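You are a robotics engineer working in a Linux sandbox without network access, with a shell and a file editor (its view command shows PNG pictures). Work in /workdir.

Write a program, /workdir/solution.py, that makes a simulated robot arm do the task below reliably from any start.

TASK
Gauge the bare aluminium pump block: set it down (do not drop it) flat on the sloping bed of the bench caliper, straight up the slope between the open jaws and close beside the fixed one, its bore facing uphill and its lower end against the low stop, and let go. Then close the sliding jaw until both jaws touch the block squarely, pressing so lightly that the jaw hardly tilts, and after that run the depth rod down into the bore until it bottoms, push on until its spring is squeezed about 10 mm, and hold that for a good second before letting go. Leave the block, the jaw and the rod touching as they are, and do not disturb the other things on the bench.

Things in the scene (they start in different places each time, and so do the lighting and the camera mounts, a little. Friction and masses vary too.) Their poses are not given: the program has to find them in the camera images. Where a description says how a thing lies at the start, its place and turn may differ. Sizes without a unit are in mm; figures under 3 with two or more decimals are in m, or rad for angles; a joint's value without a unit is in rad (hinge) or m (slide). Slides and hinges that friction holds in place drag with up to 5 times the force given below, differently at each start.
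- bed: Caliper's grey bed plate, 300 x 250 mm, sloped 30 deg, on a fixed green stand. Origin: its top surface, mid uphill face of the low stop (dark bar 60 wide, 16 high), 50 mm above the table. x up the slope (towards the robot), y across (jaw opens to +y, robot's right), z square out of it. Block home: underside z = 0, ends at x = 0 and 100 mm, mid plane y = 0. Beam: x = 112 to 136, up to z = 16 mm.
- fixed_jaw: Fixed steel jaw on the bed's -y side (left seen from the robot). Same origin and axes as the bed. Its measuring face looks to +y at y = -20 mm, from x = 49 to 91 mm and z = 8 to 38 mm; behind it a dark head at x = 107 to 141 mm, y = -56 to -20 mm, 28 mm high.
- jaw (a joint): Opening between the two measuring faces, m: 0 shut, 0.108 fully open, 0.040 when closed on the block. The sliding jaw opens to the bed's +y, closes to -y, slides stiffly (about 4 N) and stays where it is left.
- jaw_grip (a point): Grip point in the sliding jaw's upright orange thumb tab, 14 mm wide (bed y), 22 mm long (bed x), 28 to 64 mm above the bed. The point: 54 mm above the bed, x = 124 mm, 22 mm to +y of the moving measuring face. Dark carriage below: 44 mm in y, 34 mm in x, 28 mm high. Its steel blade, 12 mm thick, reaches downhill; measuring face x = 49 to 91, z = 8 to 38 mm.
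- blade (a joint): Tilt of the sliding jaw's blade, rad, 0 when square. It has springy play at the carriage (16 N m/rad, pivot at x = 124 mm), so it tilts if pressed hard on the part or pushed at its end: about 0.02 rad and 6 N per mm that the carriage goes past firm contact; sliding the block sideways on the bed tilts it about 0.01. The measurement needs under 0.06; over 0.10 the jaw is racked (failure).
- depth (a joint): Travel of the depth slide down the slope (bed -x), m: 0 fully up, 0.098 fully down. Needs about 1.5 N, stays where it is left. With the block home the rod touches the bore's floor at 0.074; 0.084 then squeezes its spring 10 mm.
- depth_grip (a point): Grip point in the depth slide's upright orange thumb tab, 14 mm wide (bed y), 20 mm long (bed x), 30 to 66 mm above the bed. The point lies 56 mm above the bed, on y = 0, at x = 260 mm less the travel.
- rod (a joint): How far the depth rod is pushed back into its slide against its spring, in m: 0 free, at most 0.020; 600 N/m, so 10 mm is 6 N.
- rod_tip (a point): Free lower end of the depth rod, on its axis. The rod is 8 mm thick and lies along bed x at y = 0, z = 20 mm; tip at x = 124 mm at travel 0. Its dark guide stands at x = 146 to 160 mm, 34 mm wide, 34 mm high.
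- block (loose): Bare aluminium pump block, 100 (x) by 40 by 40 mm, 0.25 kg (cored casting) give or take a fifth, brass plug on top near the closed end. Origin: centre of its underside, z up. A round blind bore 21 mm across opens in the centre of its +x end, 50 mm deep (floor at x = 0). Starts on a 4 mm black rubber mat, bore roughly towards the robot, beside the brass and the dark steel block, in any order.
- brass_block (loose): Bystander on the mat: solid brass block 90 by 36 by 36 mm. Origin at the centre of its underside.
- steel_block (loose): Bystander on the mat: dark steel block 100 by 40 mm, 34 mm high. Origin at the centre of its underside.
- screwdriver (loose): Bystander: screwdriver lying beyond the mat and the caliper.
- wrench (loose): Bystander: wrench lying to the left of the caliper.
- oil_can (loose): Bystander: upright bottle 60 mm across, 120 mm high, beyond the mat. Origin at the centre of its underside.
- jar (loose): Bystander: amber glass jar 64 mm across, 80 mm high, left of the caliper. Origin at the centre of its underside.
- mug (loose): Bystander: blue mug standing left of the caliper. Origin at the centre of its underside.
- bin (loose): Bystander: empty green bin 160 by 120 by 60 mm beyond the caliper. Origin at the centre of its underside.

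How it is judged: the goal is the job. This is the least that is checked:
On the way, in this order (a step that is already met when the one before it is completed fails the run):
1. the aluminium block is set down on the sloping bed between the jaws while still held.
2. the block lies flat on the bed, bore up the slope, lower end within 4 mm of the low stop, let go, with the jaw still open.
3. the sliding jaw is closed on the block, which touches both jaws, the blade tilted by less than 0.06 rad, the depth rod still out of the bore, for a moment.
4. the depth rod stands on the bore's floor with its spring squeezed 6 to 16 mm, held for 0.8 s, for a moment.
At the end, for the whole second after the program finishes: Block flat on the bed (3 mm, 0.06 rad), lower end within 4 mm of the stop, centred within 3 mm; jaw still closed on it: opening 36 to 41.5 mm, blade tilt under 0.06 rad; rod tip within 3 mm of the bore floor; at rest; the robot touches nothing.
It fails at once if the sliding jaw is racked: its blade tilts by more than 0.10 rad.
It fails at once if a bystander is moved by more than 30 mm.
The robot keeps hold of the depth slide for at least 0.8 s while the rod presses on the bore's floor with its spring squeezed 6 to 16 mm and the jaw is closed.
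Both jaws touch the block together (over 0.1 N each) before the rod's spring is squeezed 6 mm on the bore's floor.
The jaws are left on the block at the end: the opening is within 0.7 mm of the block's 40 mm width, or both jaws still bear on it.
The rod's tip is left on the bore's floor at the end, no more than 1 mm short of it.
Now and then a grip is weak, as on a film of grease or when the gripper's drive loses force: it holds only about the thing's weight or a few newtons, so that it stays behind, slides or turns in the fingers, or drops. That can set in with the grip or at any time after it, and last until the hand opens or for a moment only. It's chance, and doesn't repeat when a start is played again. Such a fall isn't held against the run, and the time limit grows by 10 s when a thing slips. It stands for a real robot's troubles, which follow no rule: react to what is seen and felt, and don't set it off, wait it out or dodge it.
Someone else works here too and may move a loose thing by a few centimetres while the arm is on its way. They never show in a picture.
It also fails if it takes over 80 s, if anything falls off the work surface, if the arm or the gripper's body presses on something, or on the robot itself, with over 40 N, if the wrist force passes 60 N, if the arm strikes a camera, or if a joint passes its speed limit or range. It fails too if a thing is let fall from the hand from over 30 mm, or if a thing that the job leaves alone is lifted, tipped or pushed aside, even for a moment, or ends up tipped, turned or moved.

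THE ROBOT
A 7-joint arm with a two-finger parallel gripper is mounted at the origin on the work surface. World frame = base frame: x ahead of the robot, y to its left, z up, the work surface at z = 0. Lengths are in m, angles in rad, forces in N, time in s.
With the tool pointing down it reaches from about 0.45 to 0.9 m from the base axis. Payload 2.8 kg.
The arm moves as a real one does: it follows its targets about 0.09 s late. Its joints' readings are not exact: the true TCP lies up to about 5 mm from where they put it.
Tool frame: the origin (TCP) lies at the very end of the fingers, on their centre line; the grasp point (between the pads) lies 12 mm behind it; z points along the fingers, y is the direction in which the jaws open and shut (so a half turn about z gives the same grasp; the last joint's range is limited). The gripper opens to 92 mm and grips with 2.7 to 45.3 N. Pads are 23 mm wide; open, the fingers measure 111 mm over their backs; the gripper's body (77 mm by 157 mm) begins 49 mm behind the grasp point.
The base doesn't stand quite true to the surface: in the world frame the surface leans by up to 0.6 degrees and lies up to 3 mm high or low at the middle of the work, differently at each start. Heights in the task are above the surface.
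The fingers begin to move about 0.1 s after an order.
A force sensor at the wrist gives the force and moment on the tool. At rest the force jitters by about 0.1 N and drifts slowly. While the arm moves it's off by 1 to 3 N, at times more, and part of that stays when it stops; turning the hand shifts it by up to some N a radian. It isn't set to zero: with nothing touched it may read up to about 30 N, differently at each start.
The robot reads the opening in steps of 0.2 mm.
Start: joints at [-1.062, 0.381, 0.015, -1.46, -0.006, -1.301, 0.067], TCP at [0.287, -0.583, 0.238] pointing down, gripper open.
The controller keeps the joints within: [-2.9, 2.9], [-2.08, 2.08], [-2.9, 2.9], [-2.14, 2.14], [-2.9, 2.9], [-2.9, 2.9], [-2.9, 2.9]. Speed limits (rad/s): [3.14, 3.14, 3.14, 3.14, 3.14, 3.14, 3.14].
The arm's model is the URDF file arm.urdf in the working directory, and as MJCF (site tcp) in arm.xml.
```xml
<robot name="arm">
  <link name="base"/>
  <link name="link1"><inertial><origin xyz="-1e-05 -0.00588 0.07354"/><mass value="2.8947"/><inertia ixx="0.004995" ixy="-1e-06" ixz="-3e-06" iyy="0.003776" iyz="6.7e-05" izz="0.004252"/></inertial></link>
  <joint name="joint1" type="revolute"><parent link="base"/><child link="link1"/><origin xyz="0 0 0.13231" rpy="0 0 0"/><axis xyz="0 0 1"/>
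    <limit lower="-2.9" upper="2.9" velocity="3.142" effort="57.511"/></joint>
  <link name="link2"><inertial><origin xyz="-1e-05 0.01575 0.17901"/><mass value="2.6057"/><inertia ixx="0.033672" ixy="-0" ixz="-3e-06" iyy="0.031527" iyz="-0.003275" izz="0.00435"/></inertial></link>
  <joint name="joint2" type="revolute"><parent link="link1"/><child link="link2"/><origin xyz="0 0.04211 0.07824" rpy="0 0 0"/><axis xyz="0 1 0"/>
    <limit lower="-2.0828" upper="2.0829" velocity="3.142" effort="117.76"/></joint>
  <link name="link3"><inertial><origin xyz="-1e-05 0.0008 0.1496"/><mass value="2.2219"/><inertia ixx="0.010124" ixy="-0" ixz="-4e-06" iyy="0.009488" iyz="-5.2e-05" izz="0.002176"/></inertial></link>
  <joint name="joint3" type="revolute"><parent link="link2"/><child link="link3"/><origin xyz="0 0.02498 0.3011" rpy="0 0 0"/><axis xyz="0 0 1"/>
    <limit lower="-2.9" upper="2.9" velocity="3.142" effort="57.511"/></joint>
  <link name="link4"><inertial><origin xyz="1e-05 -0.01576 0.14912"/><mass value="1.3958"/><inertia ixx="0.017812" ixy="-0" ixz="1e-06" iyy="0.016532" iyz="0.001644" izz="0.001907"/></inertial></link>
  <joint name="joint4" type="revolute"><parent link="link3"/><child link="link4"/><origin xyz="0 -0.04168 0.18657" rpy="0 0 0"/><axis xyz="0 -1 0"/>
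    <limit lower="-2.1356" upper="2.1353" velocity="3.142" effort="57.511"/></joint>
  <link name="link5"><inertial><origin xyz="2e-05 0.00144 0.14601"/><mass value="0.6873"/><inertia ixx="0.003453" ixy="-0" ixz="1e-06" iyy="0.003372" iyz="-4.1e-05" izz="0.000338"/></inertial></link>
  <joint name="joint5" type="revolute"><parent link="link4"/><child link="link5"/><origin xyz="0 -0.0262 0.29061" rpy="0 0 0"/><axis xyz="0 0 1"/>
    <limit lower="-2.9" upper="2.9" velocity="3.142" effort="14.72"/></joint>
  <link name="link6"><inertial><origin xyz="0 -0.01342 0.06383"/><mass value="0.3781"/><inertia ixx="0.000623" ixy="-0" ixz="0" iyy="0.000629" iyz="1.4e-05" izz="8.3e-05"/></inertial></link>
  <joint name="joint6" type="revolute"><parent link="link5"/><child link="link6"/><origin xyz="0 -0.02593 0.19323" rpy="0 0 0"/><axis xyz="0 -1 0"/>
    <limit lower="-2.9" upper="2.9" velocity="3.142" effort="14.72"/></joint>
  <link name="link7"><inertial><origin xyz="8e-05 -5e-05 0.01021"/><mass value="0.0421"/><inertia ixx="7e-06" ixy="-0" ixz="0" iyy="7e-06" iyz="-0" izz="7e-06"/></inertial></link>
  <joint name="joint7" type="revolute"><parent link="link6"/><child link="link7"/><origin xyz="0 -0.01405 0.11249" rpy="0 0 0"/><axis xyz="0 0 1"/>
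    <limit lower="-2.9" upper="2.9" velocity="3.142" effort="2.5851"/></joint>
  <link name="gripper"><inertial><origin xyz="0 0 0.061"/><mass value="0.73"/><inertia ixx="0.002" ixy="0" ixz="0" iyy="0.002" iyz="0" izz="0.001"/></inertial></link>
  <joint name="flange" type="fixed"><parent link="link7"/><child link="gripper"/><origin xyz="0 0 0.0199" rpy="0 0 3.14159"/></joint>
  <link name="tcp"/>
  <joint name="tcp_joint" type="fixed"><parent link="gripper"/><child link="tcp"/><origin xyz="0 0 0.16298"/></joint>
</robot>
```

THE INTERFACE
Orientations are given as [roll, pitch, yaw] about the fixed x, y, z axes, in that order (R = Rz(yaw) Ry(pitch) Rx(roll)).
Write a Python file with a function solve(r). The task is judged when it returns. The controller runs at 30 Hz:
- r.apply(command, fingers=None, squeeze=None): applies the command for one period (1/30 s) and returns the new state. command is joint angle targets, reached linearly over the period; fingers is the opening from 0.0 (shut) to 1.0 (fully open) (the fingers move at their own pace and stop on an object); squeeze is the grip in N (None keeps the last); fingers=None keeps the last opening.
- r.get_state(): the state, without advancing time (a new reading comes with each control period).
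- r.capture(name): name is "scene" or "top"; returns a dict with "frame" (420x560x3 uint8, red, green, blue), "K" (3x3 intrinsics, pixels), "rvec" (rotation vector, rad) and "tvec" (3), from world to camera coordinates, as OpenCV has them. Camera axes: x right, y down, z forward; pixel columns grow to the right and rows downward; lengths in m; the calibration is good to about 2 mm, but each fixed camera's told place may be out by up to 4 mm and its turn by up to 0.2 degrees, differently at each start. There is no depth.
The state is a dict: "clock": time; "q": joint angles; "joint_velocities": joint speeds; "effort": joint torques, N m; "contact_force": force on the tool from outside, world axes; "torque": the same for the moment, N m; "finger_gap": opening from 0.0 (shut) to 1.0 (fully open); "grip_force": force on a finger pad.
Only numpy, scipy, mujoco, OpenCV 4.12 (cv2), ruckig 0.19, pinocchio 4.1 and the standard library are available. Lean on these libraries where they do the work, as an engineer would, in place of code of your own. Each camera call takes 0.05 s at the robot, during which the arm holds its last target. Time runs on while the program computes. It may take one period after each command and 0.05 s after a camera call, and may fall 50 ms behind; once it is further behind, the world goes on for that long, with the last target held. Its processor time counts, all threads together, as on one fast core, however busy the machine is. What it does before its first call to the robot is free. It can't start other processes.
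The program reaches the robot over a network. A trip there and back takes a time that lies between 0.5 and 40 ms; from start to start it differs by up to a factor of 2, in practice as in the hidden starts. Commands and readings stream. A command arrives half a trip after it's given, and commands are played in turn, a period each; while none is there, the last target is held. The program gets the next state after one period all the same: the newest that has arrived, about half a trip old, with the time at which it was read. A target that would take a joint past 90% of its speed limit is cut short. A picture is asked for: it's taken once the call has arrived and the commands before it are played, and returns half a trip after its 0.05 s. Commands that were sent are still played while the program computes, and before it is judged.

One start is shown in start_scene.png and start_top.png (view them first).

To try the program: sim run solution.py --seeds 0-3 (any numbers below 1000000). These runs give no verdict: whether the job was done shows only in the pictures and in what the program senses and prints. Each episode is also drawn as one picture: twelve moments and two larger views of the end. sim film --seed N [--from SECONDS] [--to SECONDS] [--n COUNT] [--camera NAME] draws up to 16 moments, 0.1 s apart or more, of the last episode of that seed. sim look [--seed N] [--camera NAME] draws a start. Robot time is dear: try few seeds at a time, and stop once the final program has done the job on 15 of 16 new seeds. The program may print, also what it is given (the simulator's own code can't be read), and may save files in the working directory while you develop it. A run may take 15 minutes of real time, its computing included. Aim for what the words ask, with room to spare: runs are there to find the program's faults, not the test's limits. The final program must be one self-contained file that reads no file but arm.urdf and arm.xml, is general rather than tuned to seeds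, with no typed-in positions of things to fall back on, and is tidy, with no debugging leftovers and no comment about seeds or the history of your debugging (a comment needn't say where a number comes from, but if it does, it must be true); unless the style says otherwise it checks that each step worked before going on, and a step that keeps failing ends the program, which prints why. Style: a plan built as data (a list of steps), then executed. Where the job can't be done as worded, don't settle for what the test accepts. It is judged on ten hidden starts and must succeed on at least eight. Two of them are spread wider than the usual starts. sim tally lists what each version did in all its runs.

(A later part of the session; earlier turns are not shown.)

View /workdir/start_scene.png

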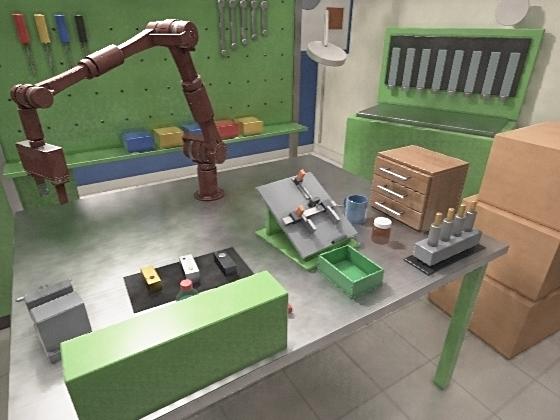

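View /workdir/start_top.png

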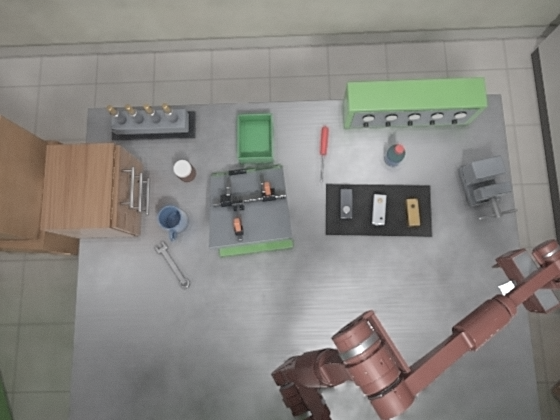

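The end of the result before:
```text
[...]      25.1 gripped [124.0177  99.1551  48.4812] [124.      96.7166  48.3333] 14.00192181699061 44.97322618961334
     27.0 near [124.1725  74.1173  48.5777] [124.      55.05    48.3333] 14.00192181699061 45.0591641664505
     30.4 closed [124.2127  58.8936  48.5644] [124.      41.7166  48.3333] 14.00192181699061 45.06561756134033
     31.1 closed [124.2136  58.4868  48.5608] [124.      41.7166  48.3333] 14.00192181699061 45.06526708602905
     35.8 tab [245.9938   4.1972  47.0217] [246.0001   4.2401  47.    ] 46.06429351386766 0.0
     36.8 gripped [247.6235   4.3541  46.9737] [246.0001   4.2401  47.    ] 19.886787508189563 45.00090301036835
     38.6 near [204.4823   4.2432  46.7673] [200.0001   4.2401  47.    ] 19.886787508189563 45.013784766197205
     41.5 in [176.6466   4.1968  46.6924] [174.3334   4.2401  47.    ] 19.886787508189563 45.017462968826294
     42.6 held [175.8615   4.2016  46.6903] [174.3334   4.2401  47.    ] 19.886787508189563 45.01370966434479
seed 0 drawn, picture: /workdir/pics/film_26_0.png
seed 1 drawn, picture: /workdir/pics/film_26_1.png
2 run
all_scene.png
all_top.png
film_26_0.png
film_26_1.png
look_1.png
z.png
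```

```bash
cd /workdir; python -c "import matplotlib; print(matplotlib.__version__)"; cat > dev/plot.py <<'E'
import sys,pickle,numpy as np,cv2,mujoco
from scipy.spatial.transform import Rotation
m=mujoco.MjModel.from_xml_path('/workdir/arm.xml'); dd=mujoco.MjData(m)
def fk(q):
    dd.qpos[:]=q; mujoco.mj_kinematics(m,dd); return dd.site_xpos[0].copy()
COL=[(0,0,220),(0,160,0),(220,0,0),(0,150,200),(200,0,200),(150,150,0),(0,0,0)]
def panel(t,Y,name,marks,W=1800,H=260):
    im=np.full((H,W,3),255,np.uint8); Y=np.array(Y).reshape(len(t),-1); lo,hi=Y.min(),Y.max()+1e-9
    px=lambda x:((x-t[0])/(t[-1]-t[0])*(W-70)+60); py=lambda y:(H-18-(y-lo)/(hi-lo)*(H-30))
    st=10**np.floor(np.log10((hi-lo)/2)); st*=2 if (hi-lo)/st>10 else 1
    for y in np.arange(np.ceil(lo/st)*st,hi,st): cv2.line(im,(60,int(py(y))),(W,int(py(y))),(225,)*3); cv2.putText(im,'%.3g'%round(y,6),(2,int(py(y))+4),0,.4,(0,0,0))
    for x in np.arange(np.ceil(t[0]),t[-1]): cv2.line(im,(int(px(x)),0),(int(px(x)),H),(225,)*3); cv2.putText(im,'%d'%x,(int(px(x)),H-3),0,.4,(0,0,0))
    for k in range(Y.shape[1]): cv2.polylines(im,[np.c_[px(t),py(Y[:,k])].astype(np.int32)],False,COL[k],1,cv2.LINE_AA)
    cv2.putText(im,name,(70,14),0,.5,(0,0,0)); return im
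if __name__=='__main__':
    log,caps,marks=pickle.load(open('/workdir/data/r%s.pkl'%sys.argv[1],'rb')); yaw=float(sys.argv[2]); a,b=map(float,sys.argv[3:5])
    log=[l for l in log if a<l[3]['clock']<b]; R=Rotation.from_euler('xyz',(0,-np.pi/6 if yaw else 0,yaw)).as_matrix()
    g=lambda k:np.array([l[3][k] for l in log]); t=g('clock'); qc=np.array([l[0] for l in log])
    P=np.array([fk(q) for q in g('q')]); Pc=np.array([fk(q) for q in qc])
    cv2.imwrite('/workdir/pics/p%s.png'%sys.argv[1],np.vstack([panel(t,y,n,marks) for y,n in [((g('contact_force')-g('contact_force')[0])@R,'F'),((g('torque')-g('torque')[0])@R,'M'),(np.clip((P-Pc)@R*1e3,-20,20),'meas-cmd'),((P-P[0])@R*1e3,'pos'),(np.clip((g('q')-qc)*1e3,-20,20),'dq'),(np.c_[g('finger_gap')*92,g('grip_force')],'gap,grip')]]))
E
python dev/plot.py 0 2.963 0 50; python dev/plot.py 1 3.335 0 50
```

View /workdir/pics/p0.png

View /workdir/pics/p1.png

View /workdir/pics/film_26_0.png

```text
Traceback (most recent call last):
  File "<string>", line 1, in <module>
    import matplotlib; print(matplotlib.__version__)
    ^^^^^^^^^^^^^^^^^
ModuleNotFoundError: No module named 'matplotlib'
```

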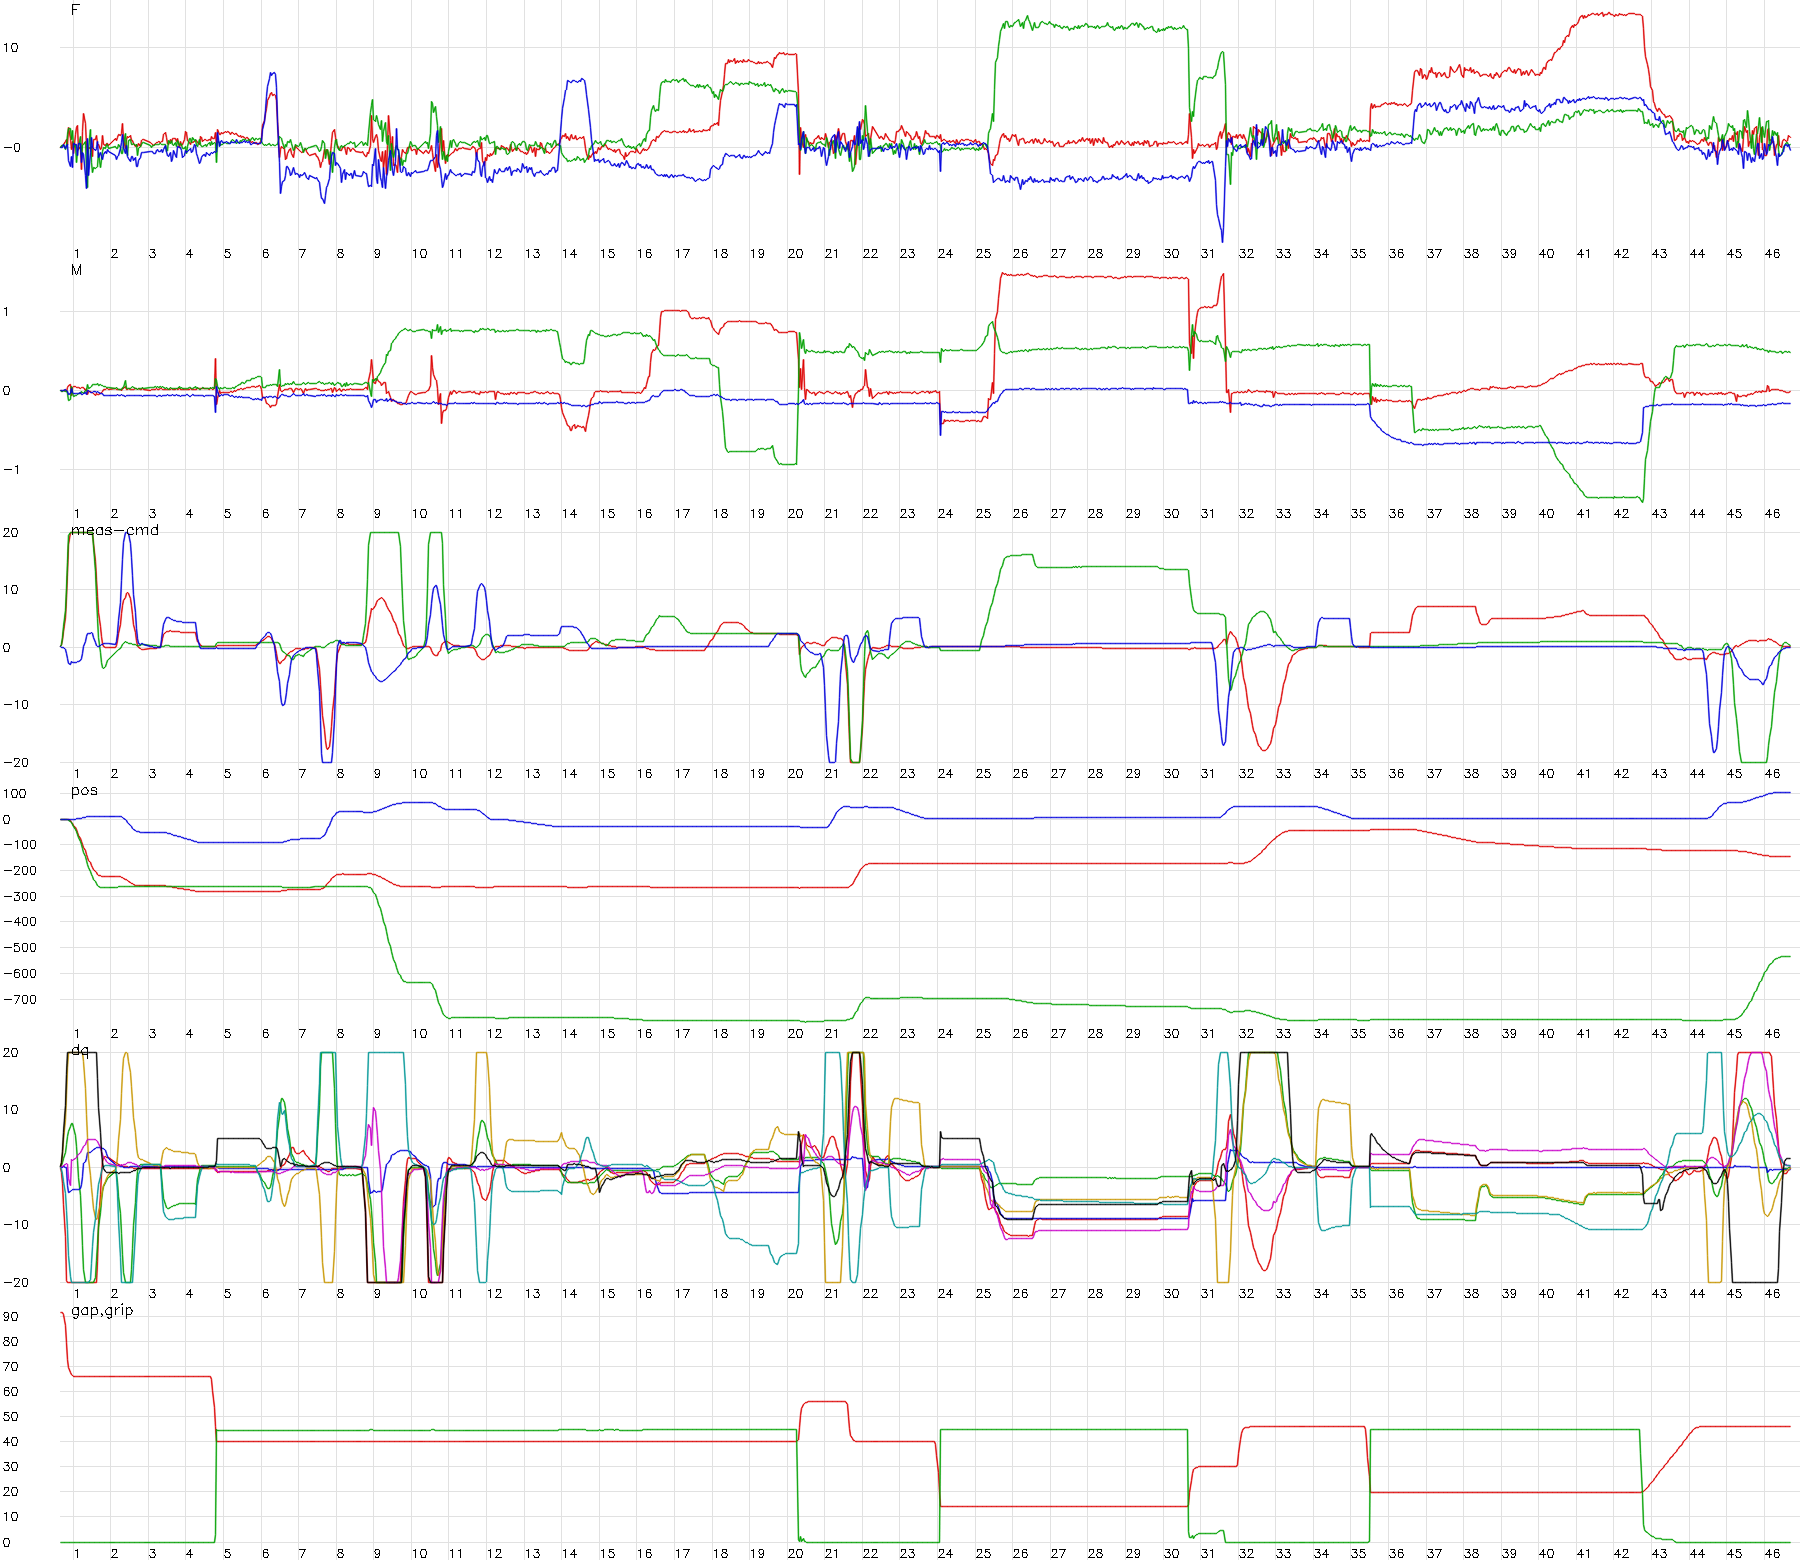

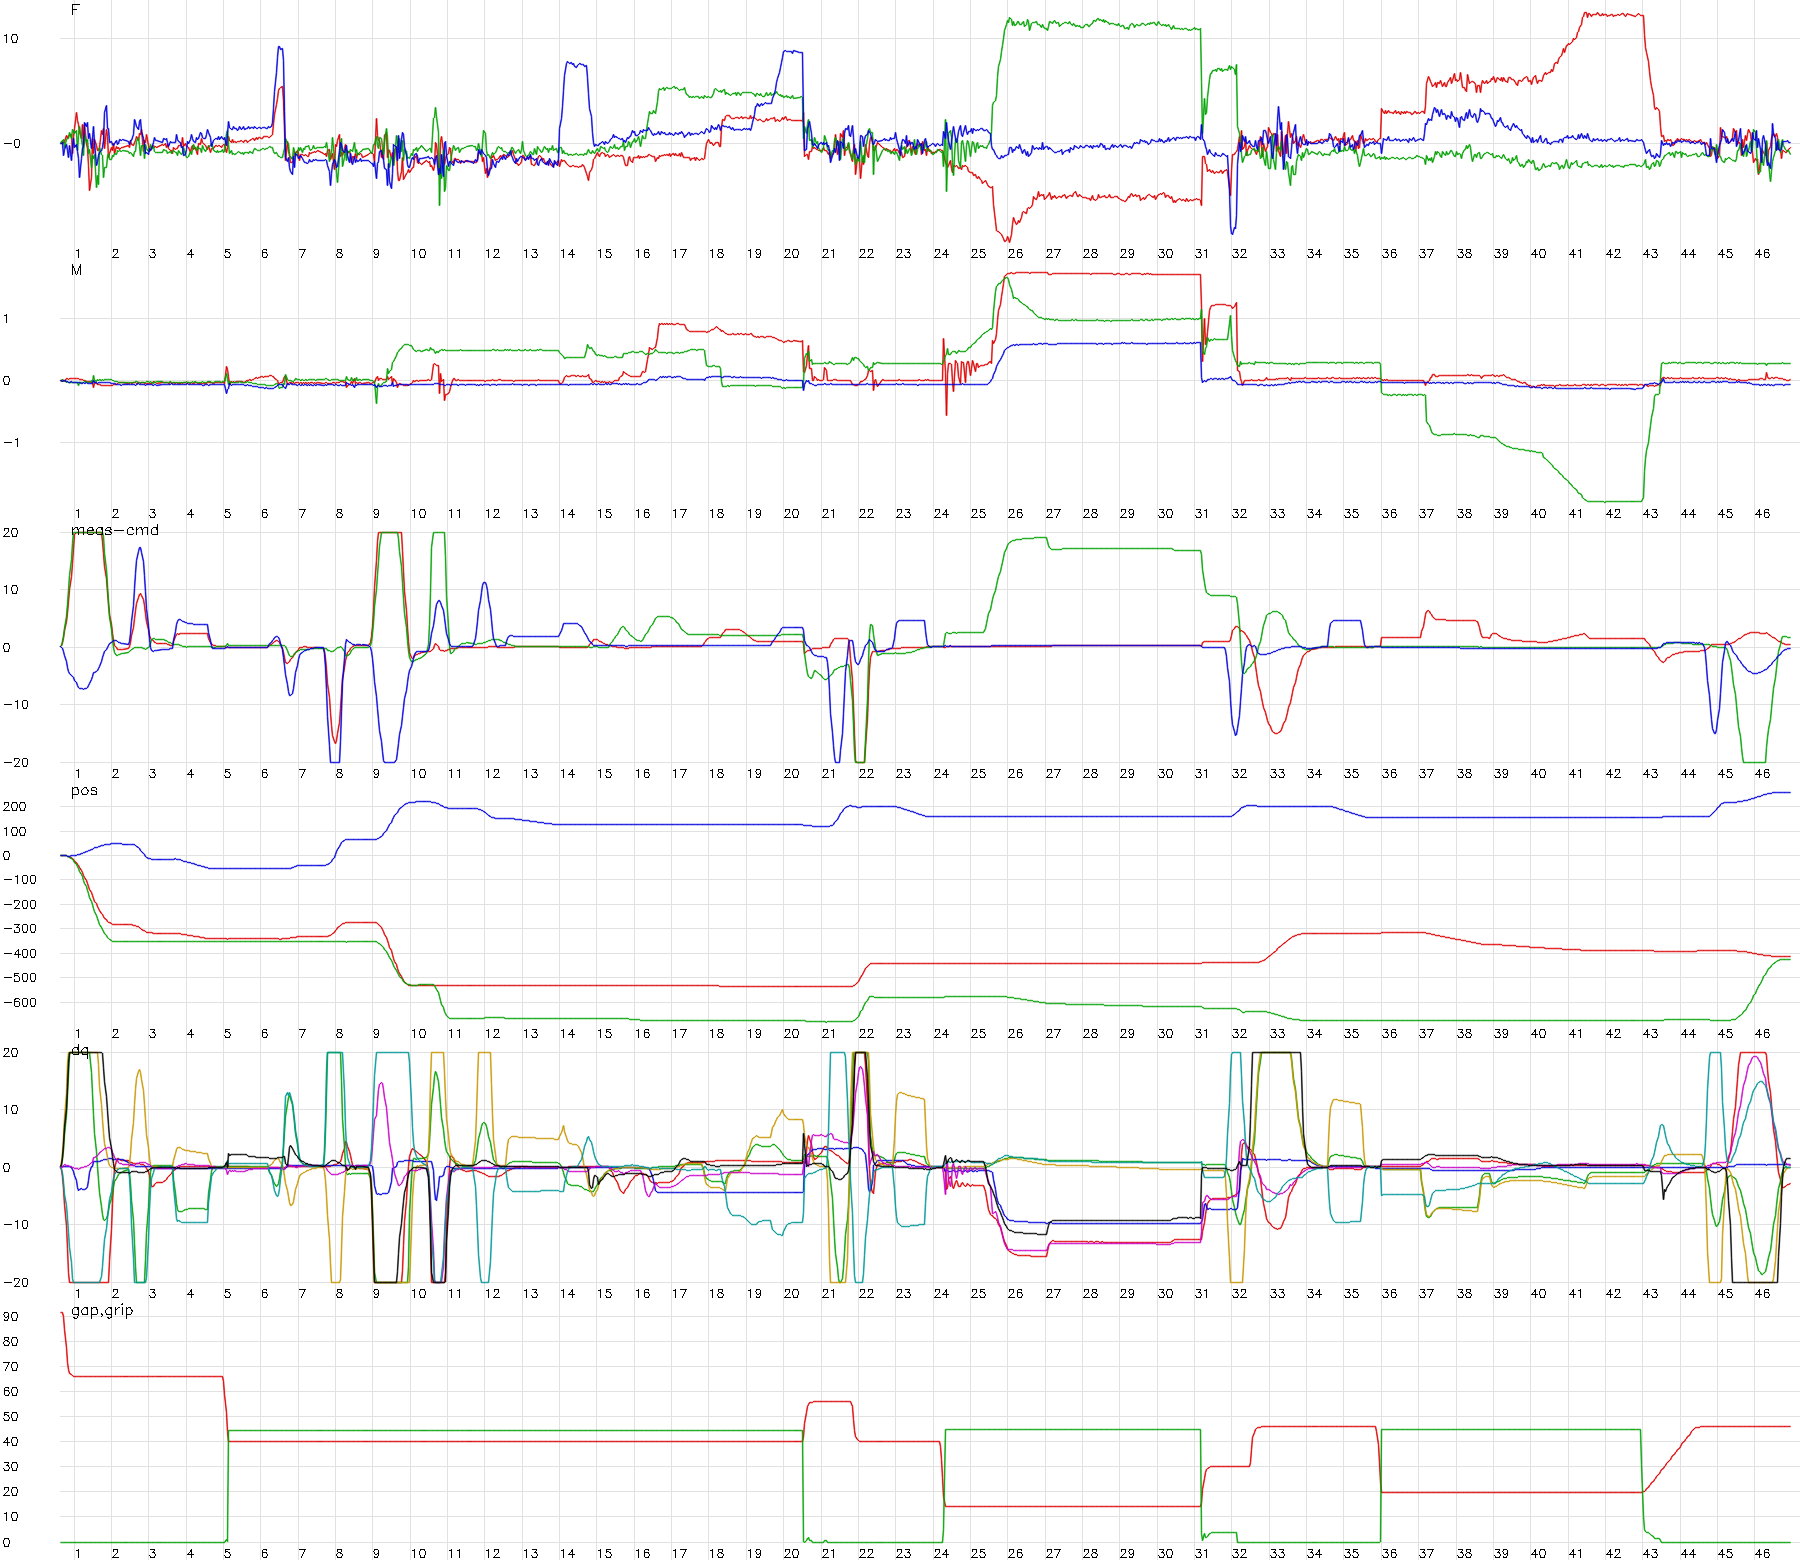

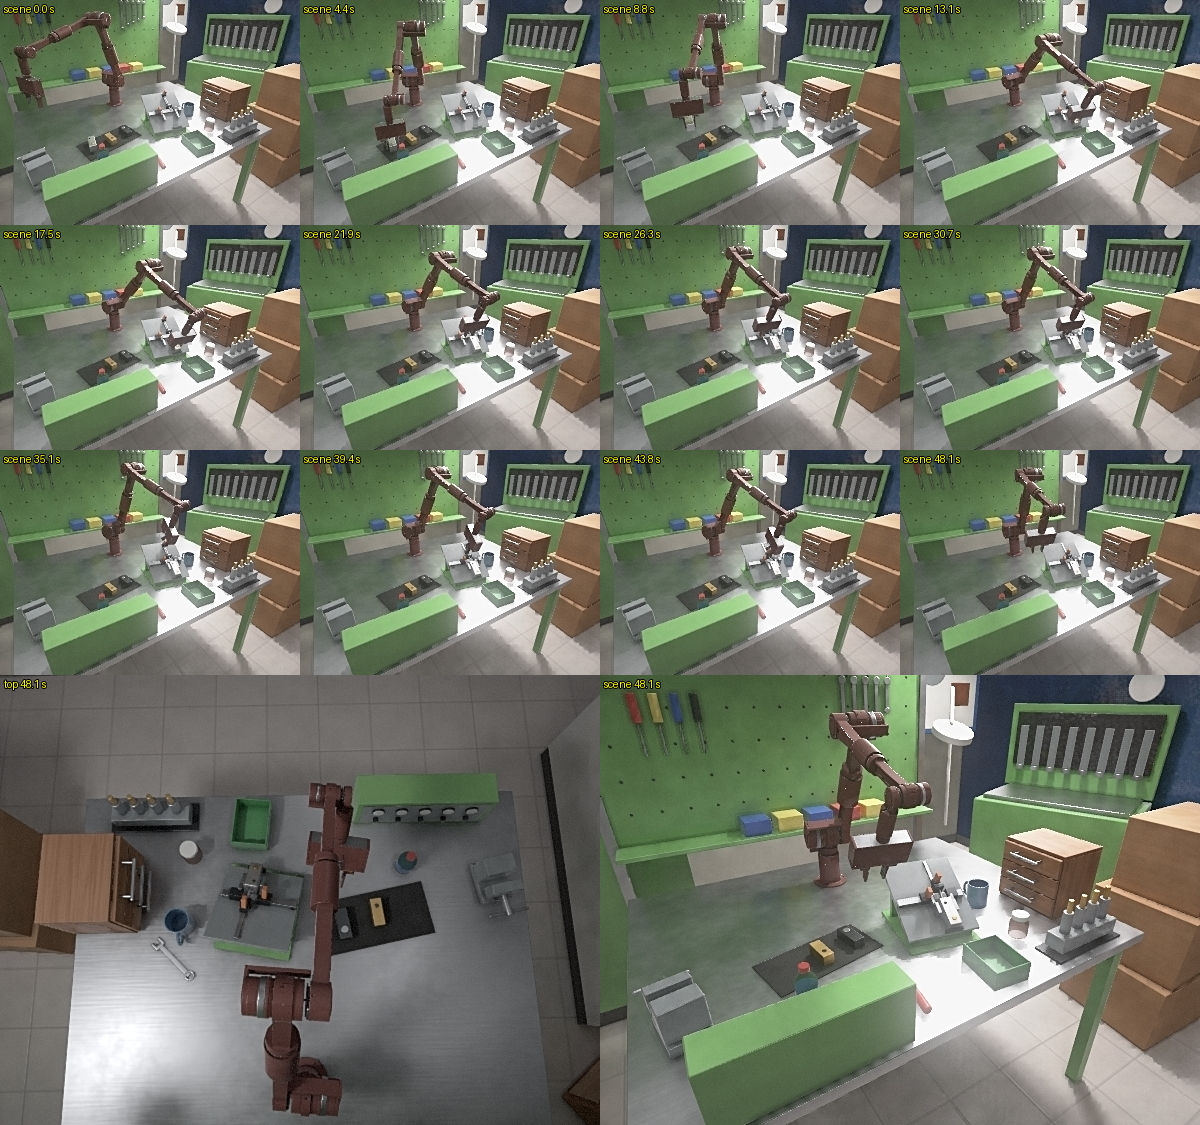

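```bash
cd /workdir; cat > dev/caps.py <<'E'
from vis import *
from plot import fk
import pickle
log,caps,marks=pickle.load(open('/workdir/data/r%s.pkl'%sys.argv[1],'rb'))
ims=[]
for n,st,c in caps[2:]:
    v=View([c]); u=v.project(fk(st['q'])-[0,0,.02])
    im=cv2.resize(cv2.getRectSubPix(c['frame'],(121,121),tuple(u.round())),(360,360),interpolation=cv2.INTER_CUBIC); cv2.putText(im,'%.1f'%st['clock'],(5,20),0,.6,(255,255,0)); ims.append(im)
while len(ims)%6: ims.append(ims[0]*0)
cv2.imwrite('/workdir/pics/c%s.png'%sys.argv[1],np.vstack([np.hstack(ims[i:i+6]) for i in range(0,len(ims),6)])[...,::-1])
E
python dev/caps.py 0; python dev/caps.py 1
```

View /workdir/pics/c0.png

View /workdir/pics/c1.png

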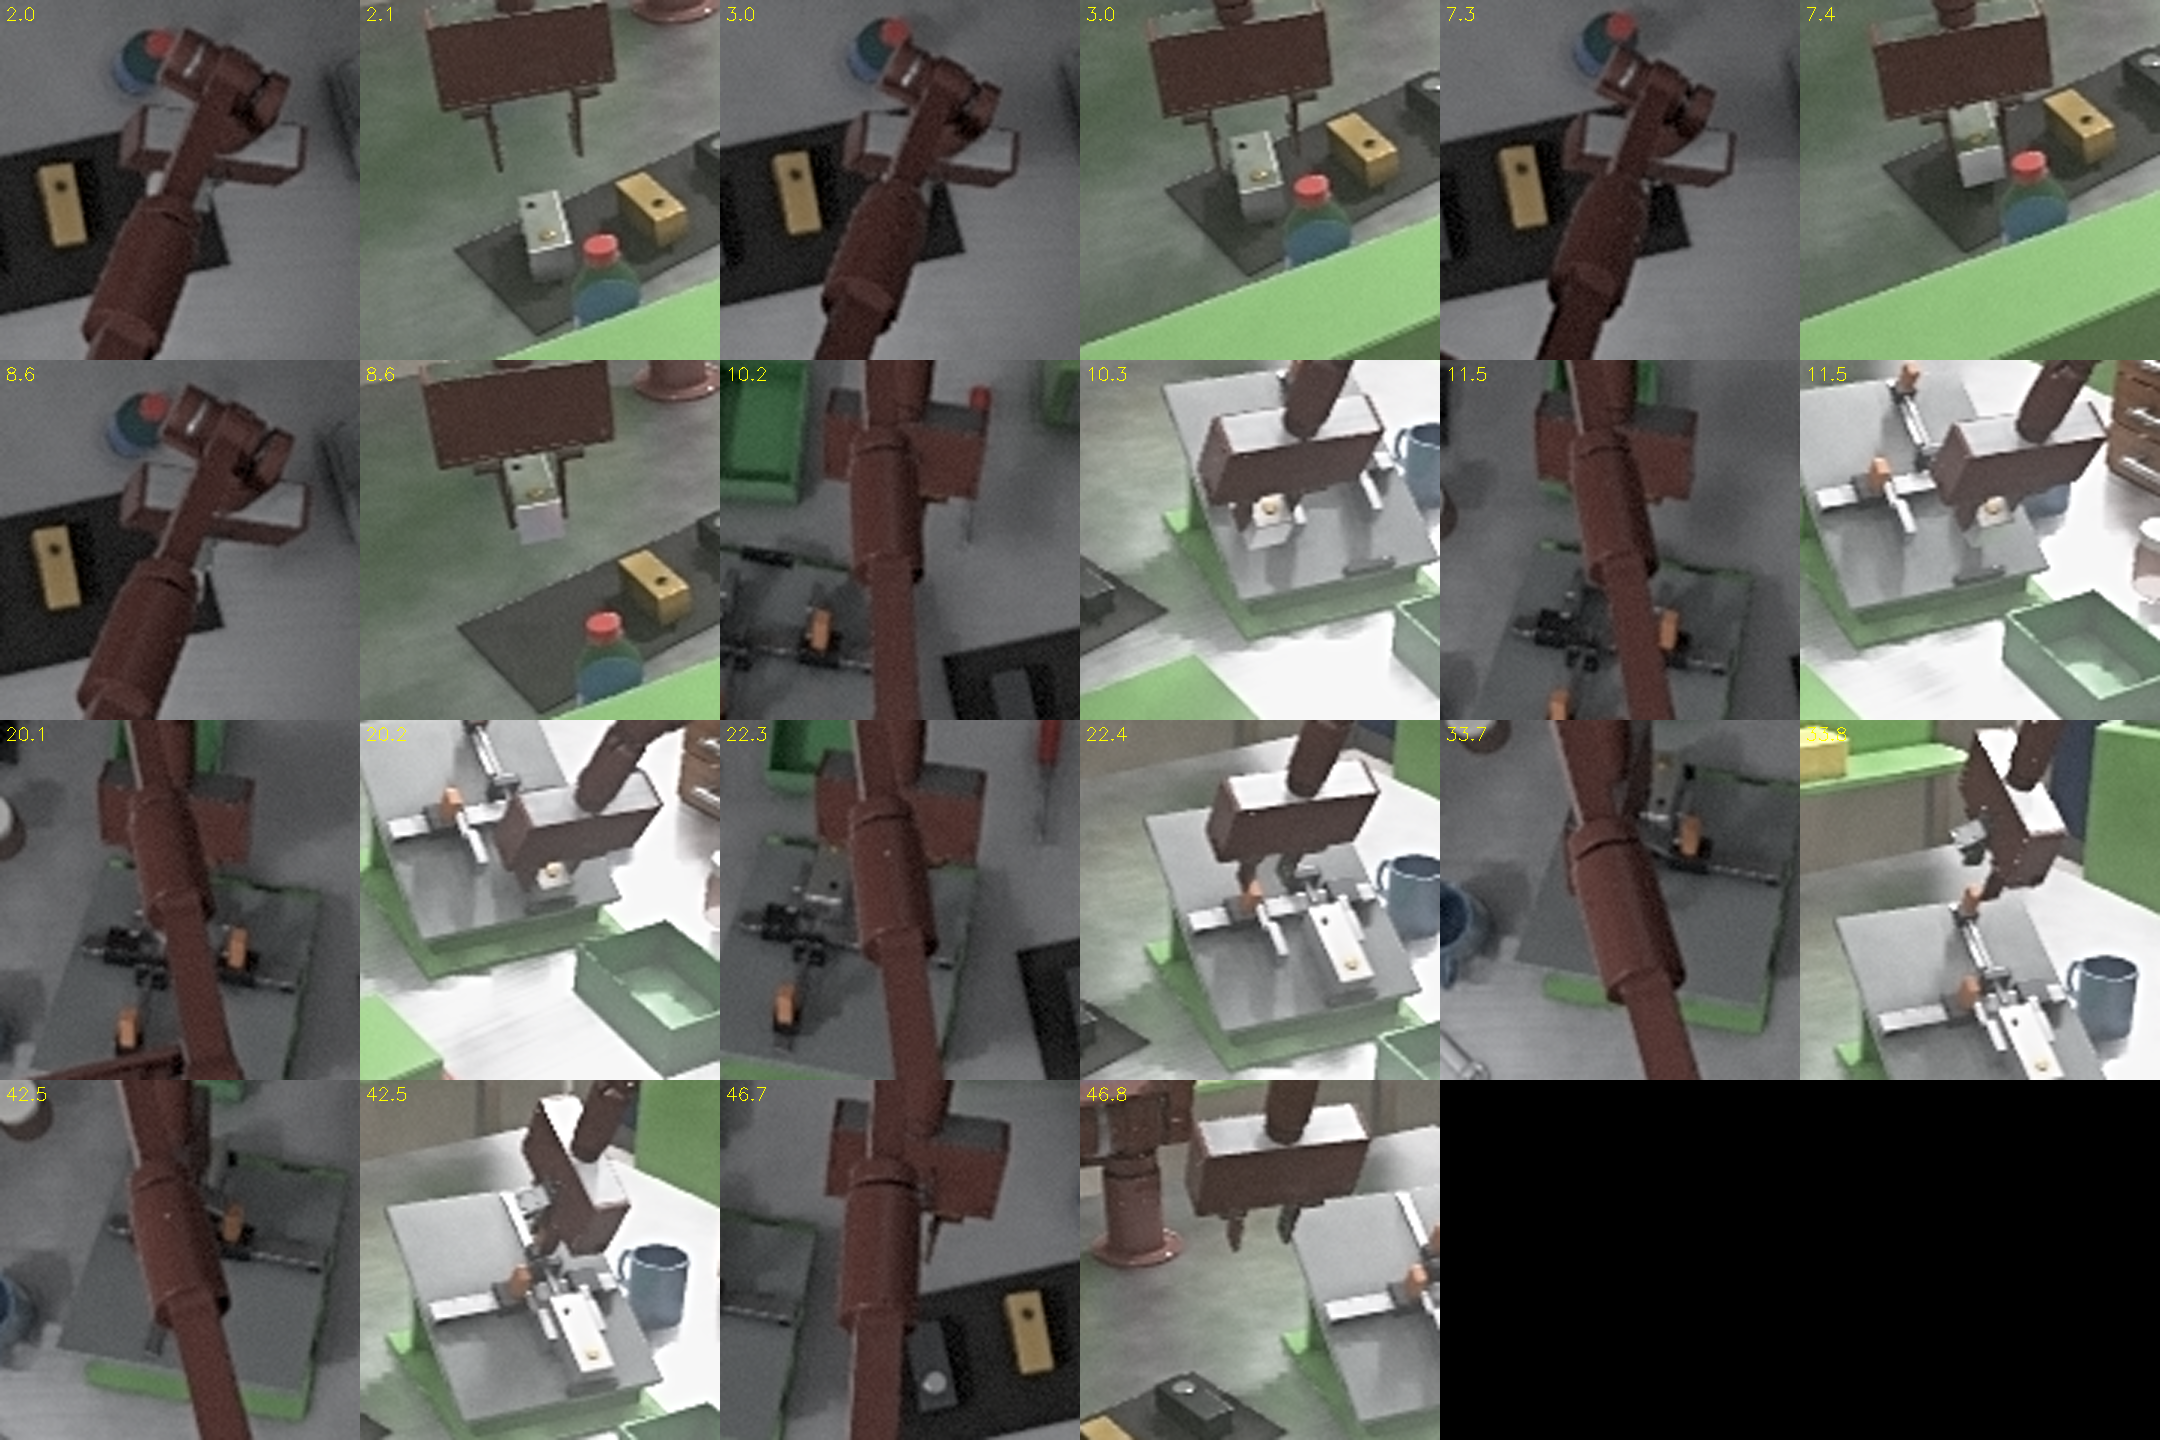

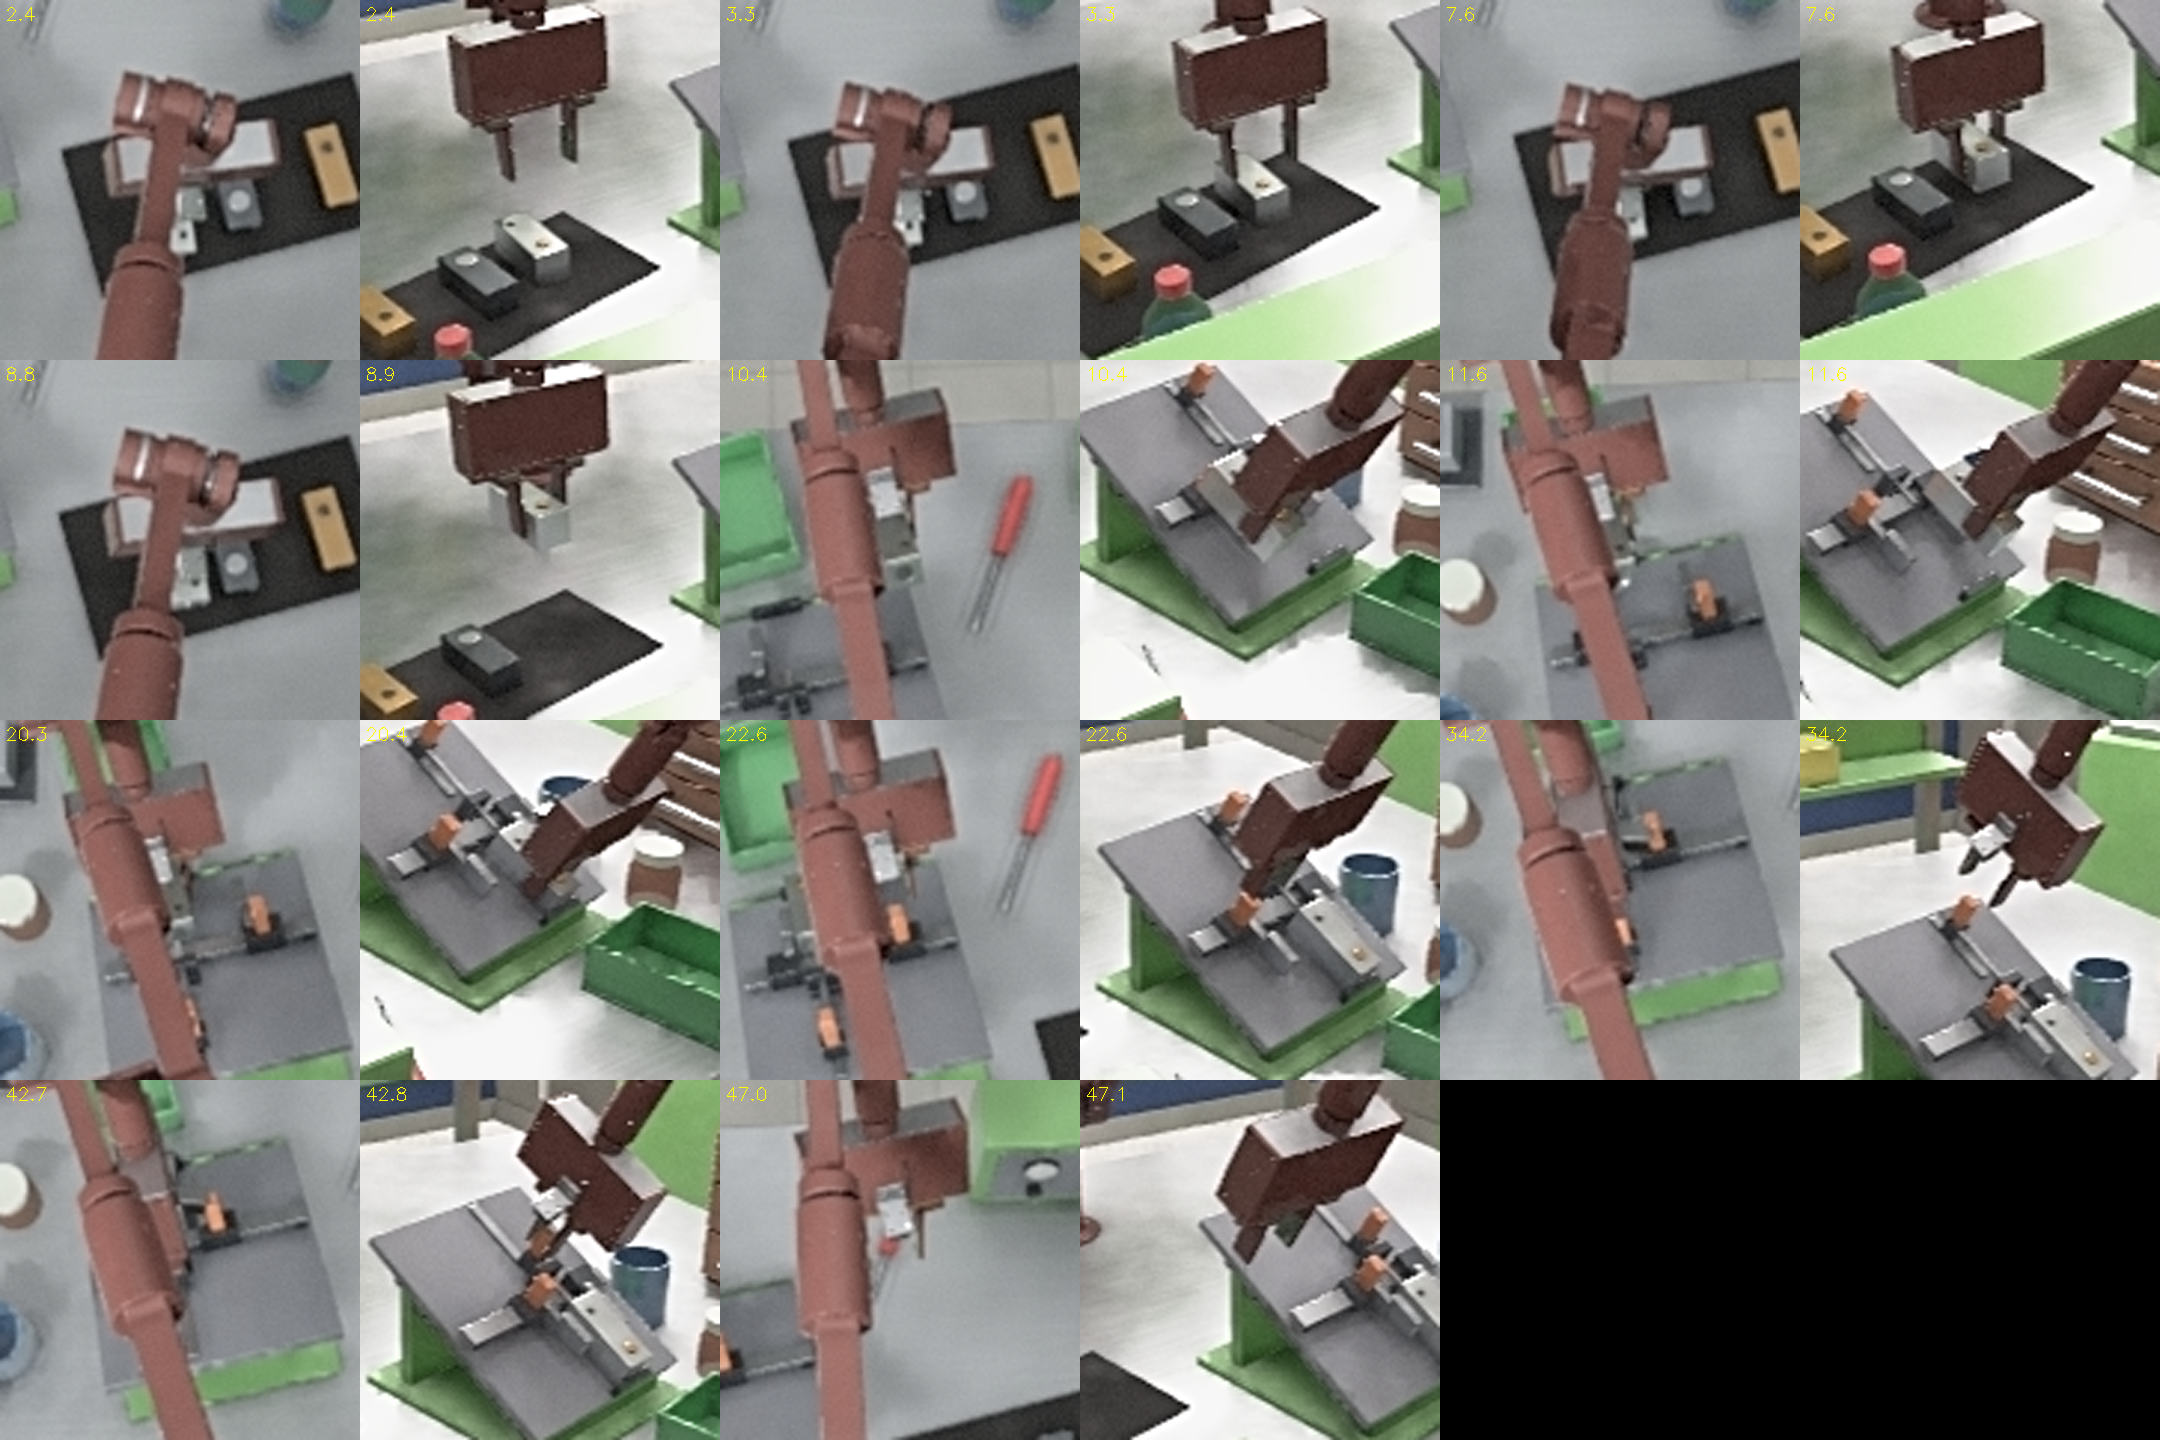

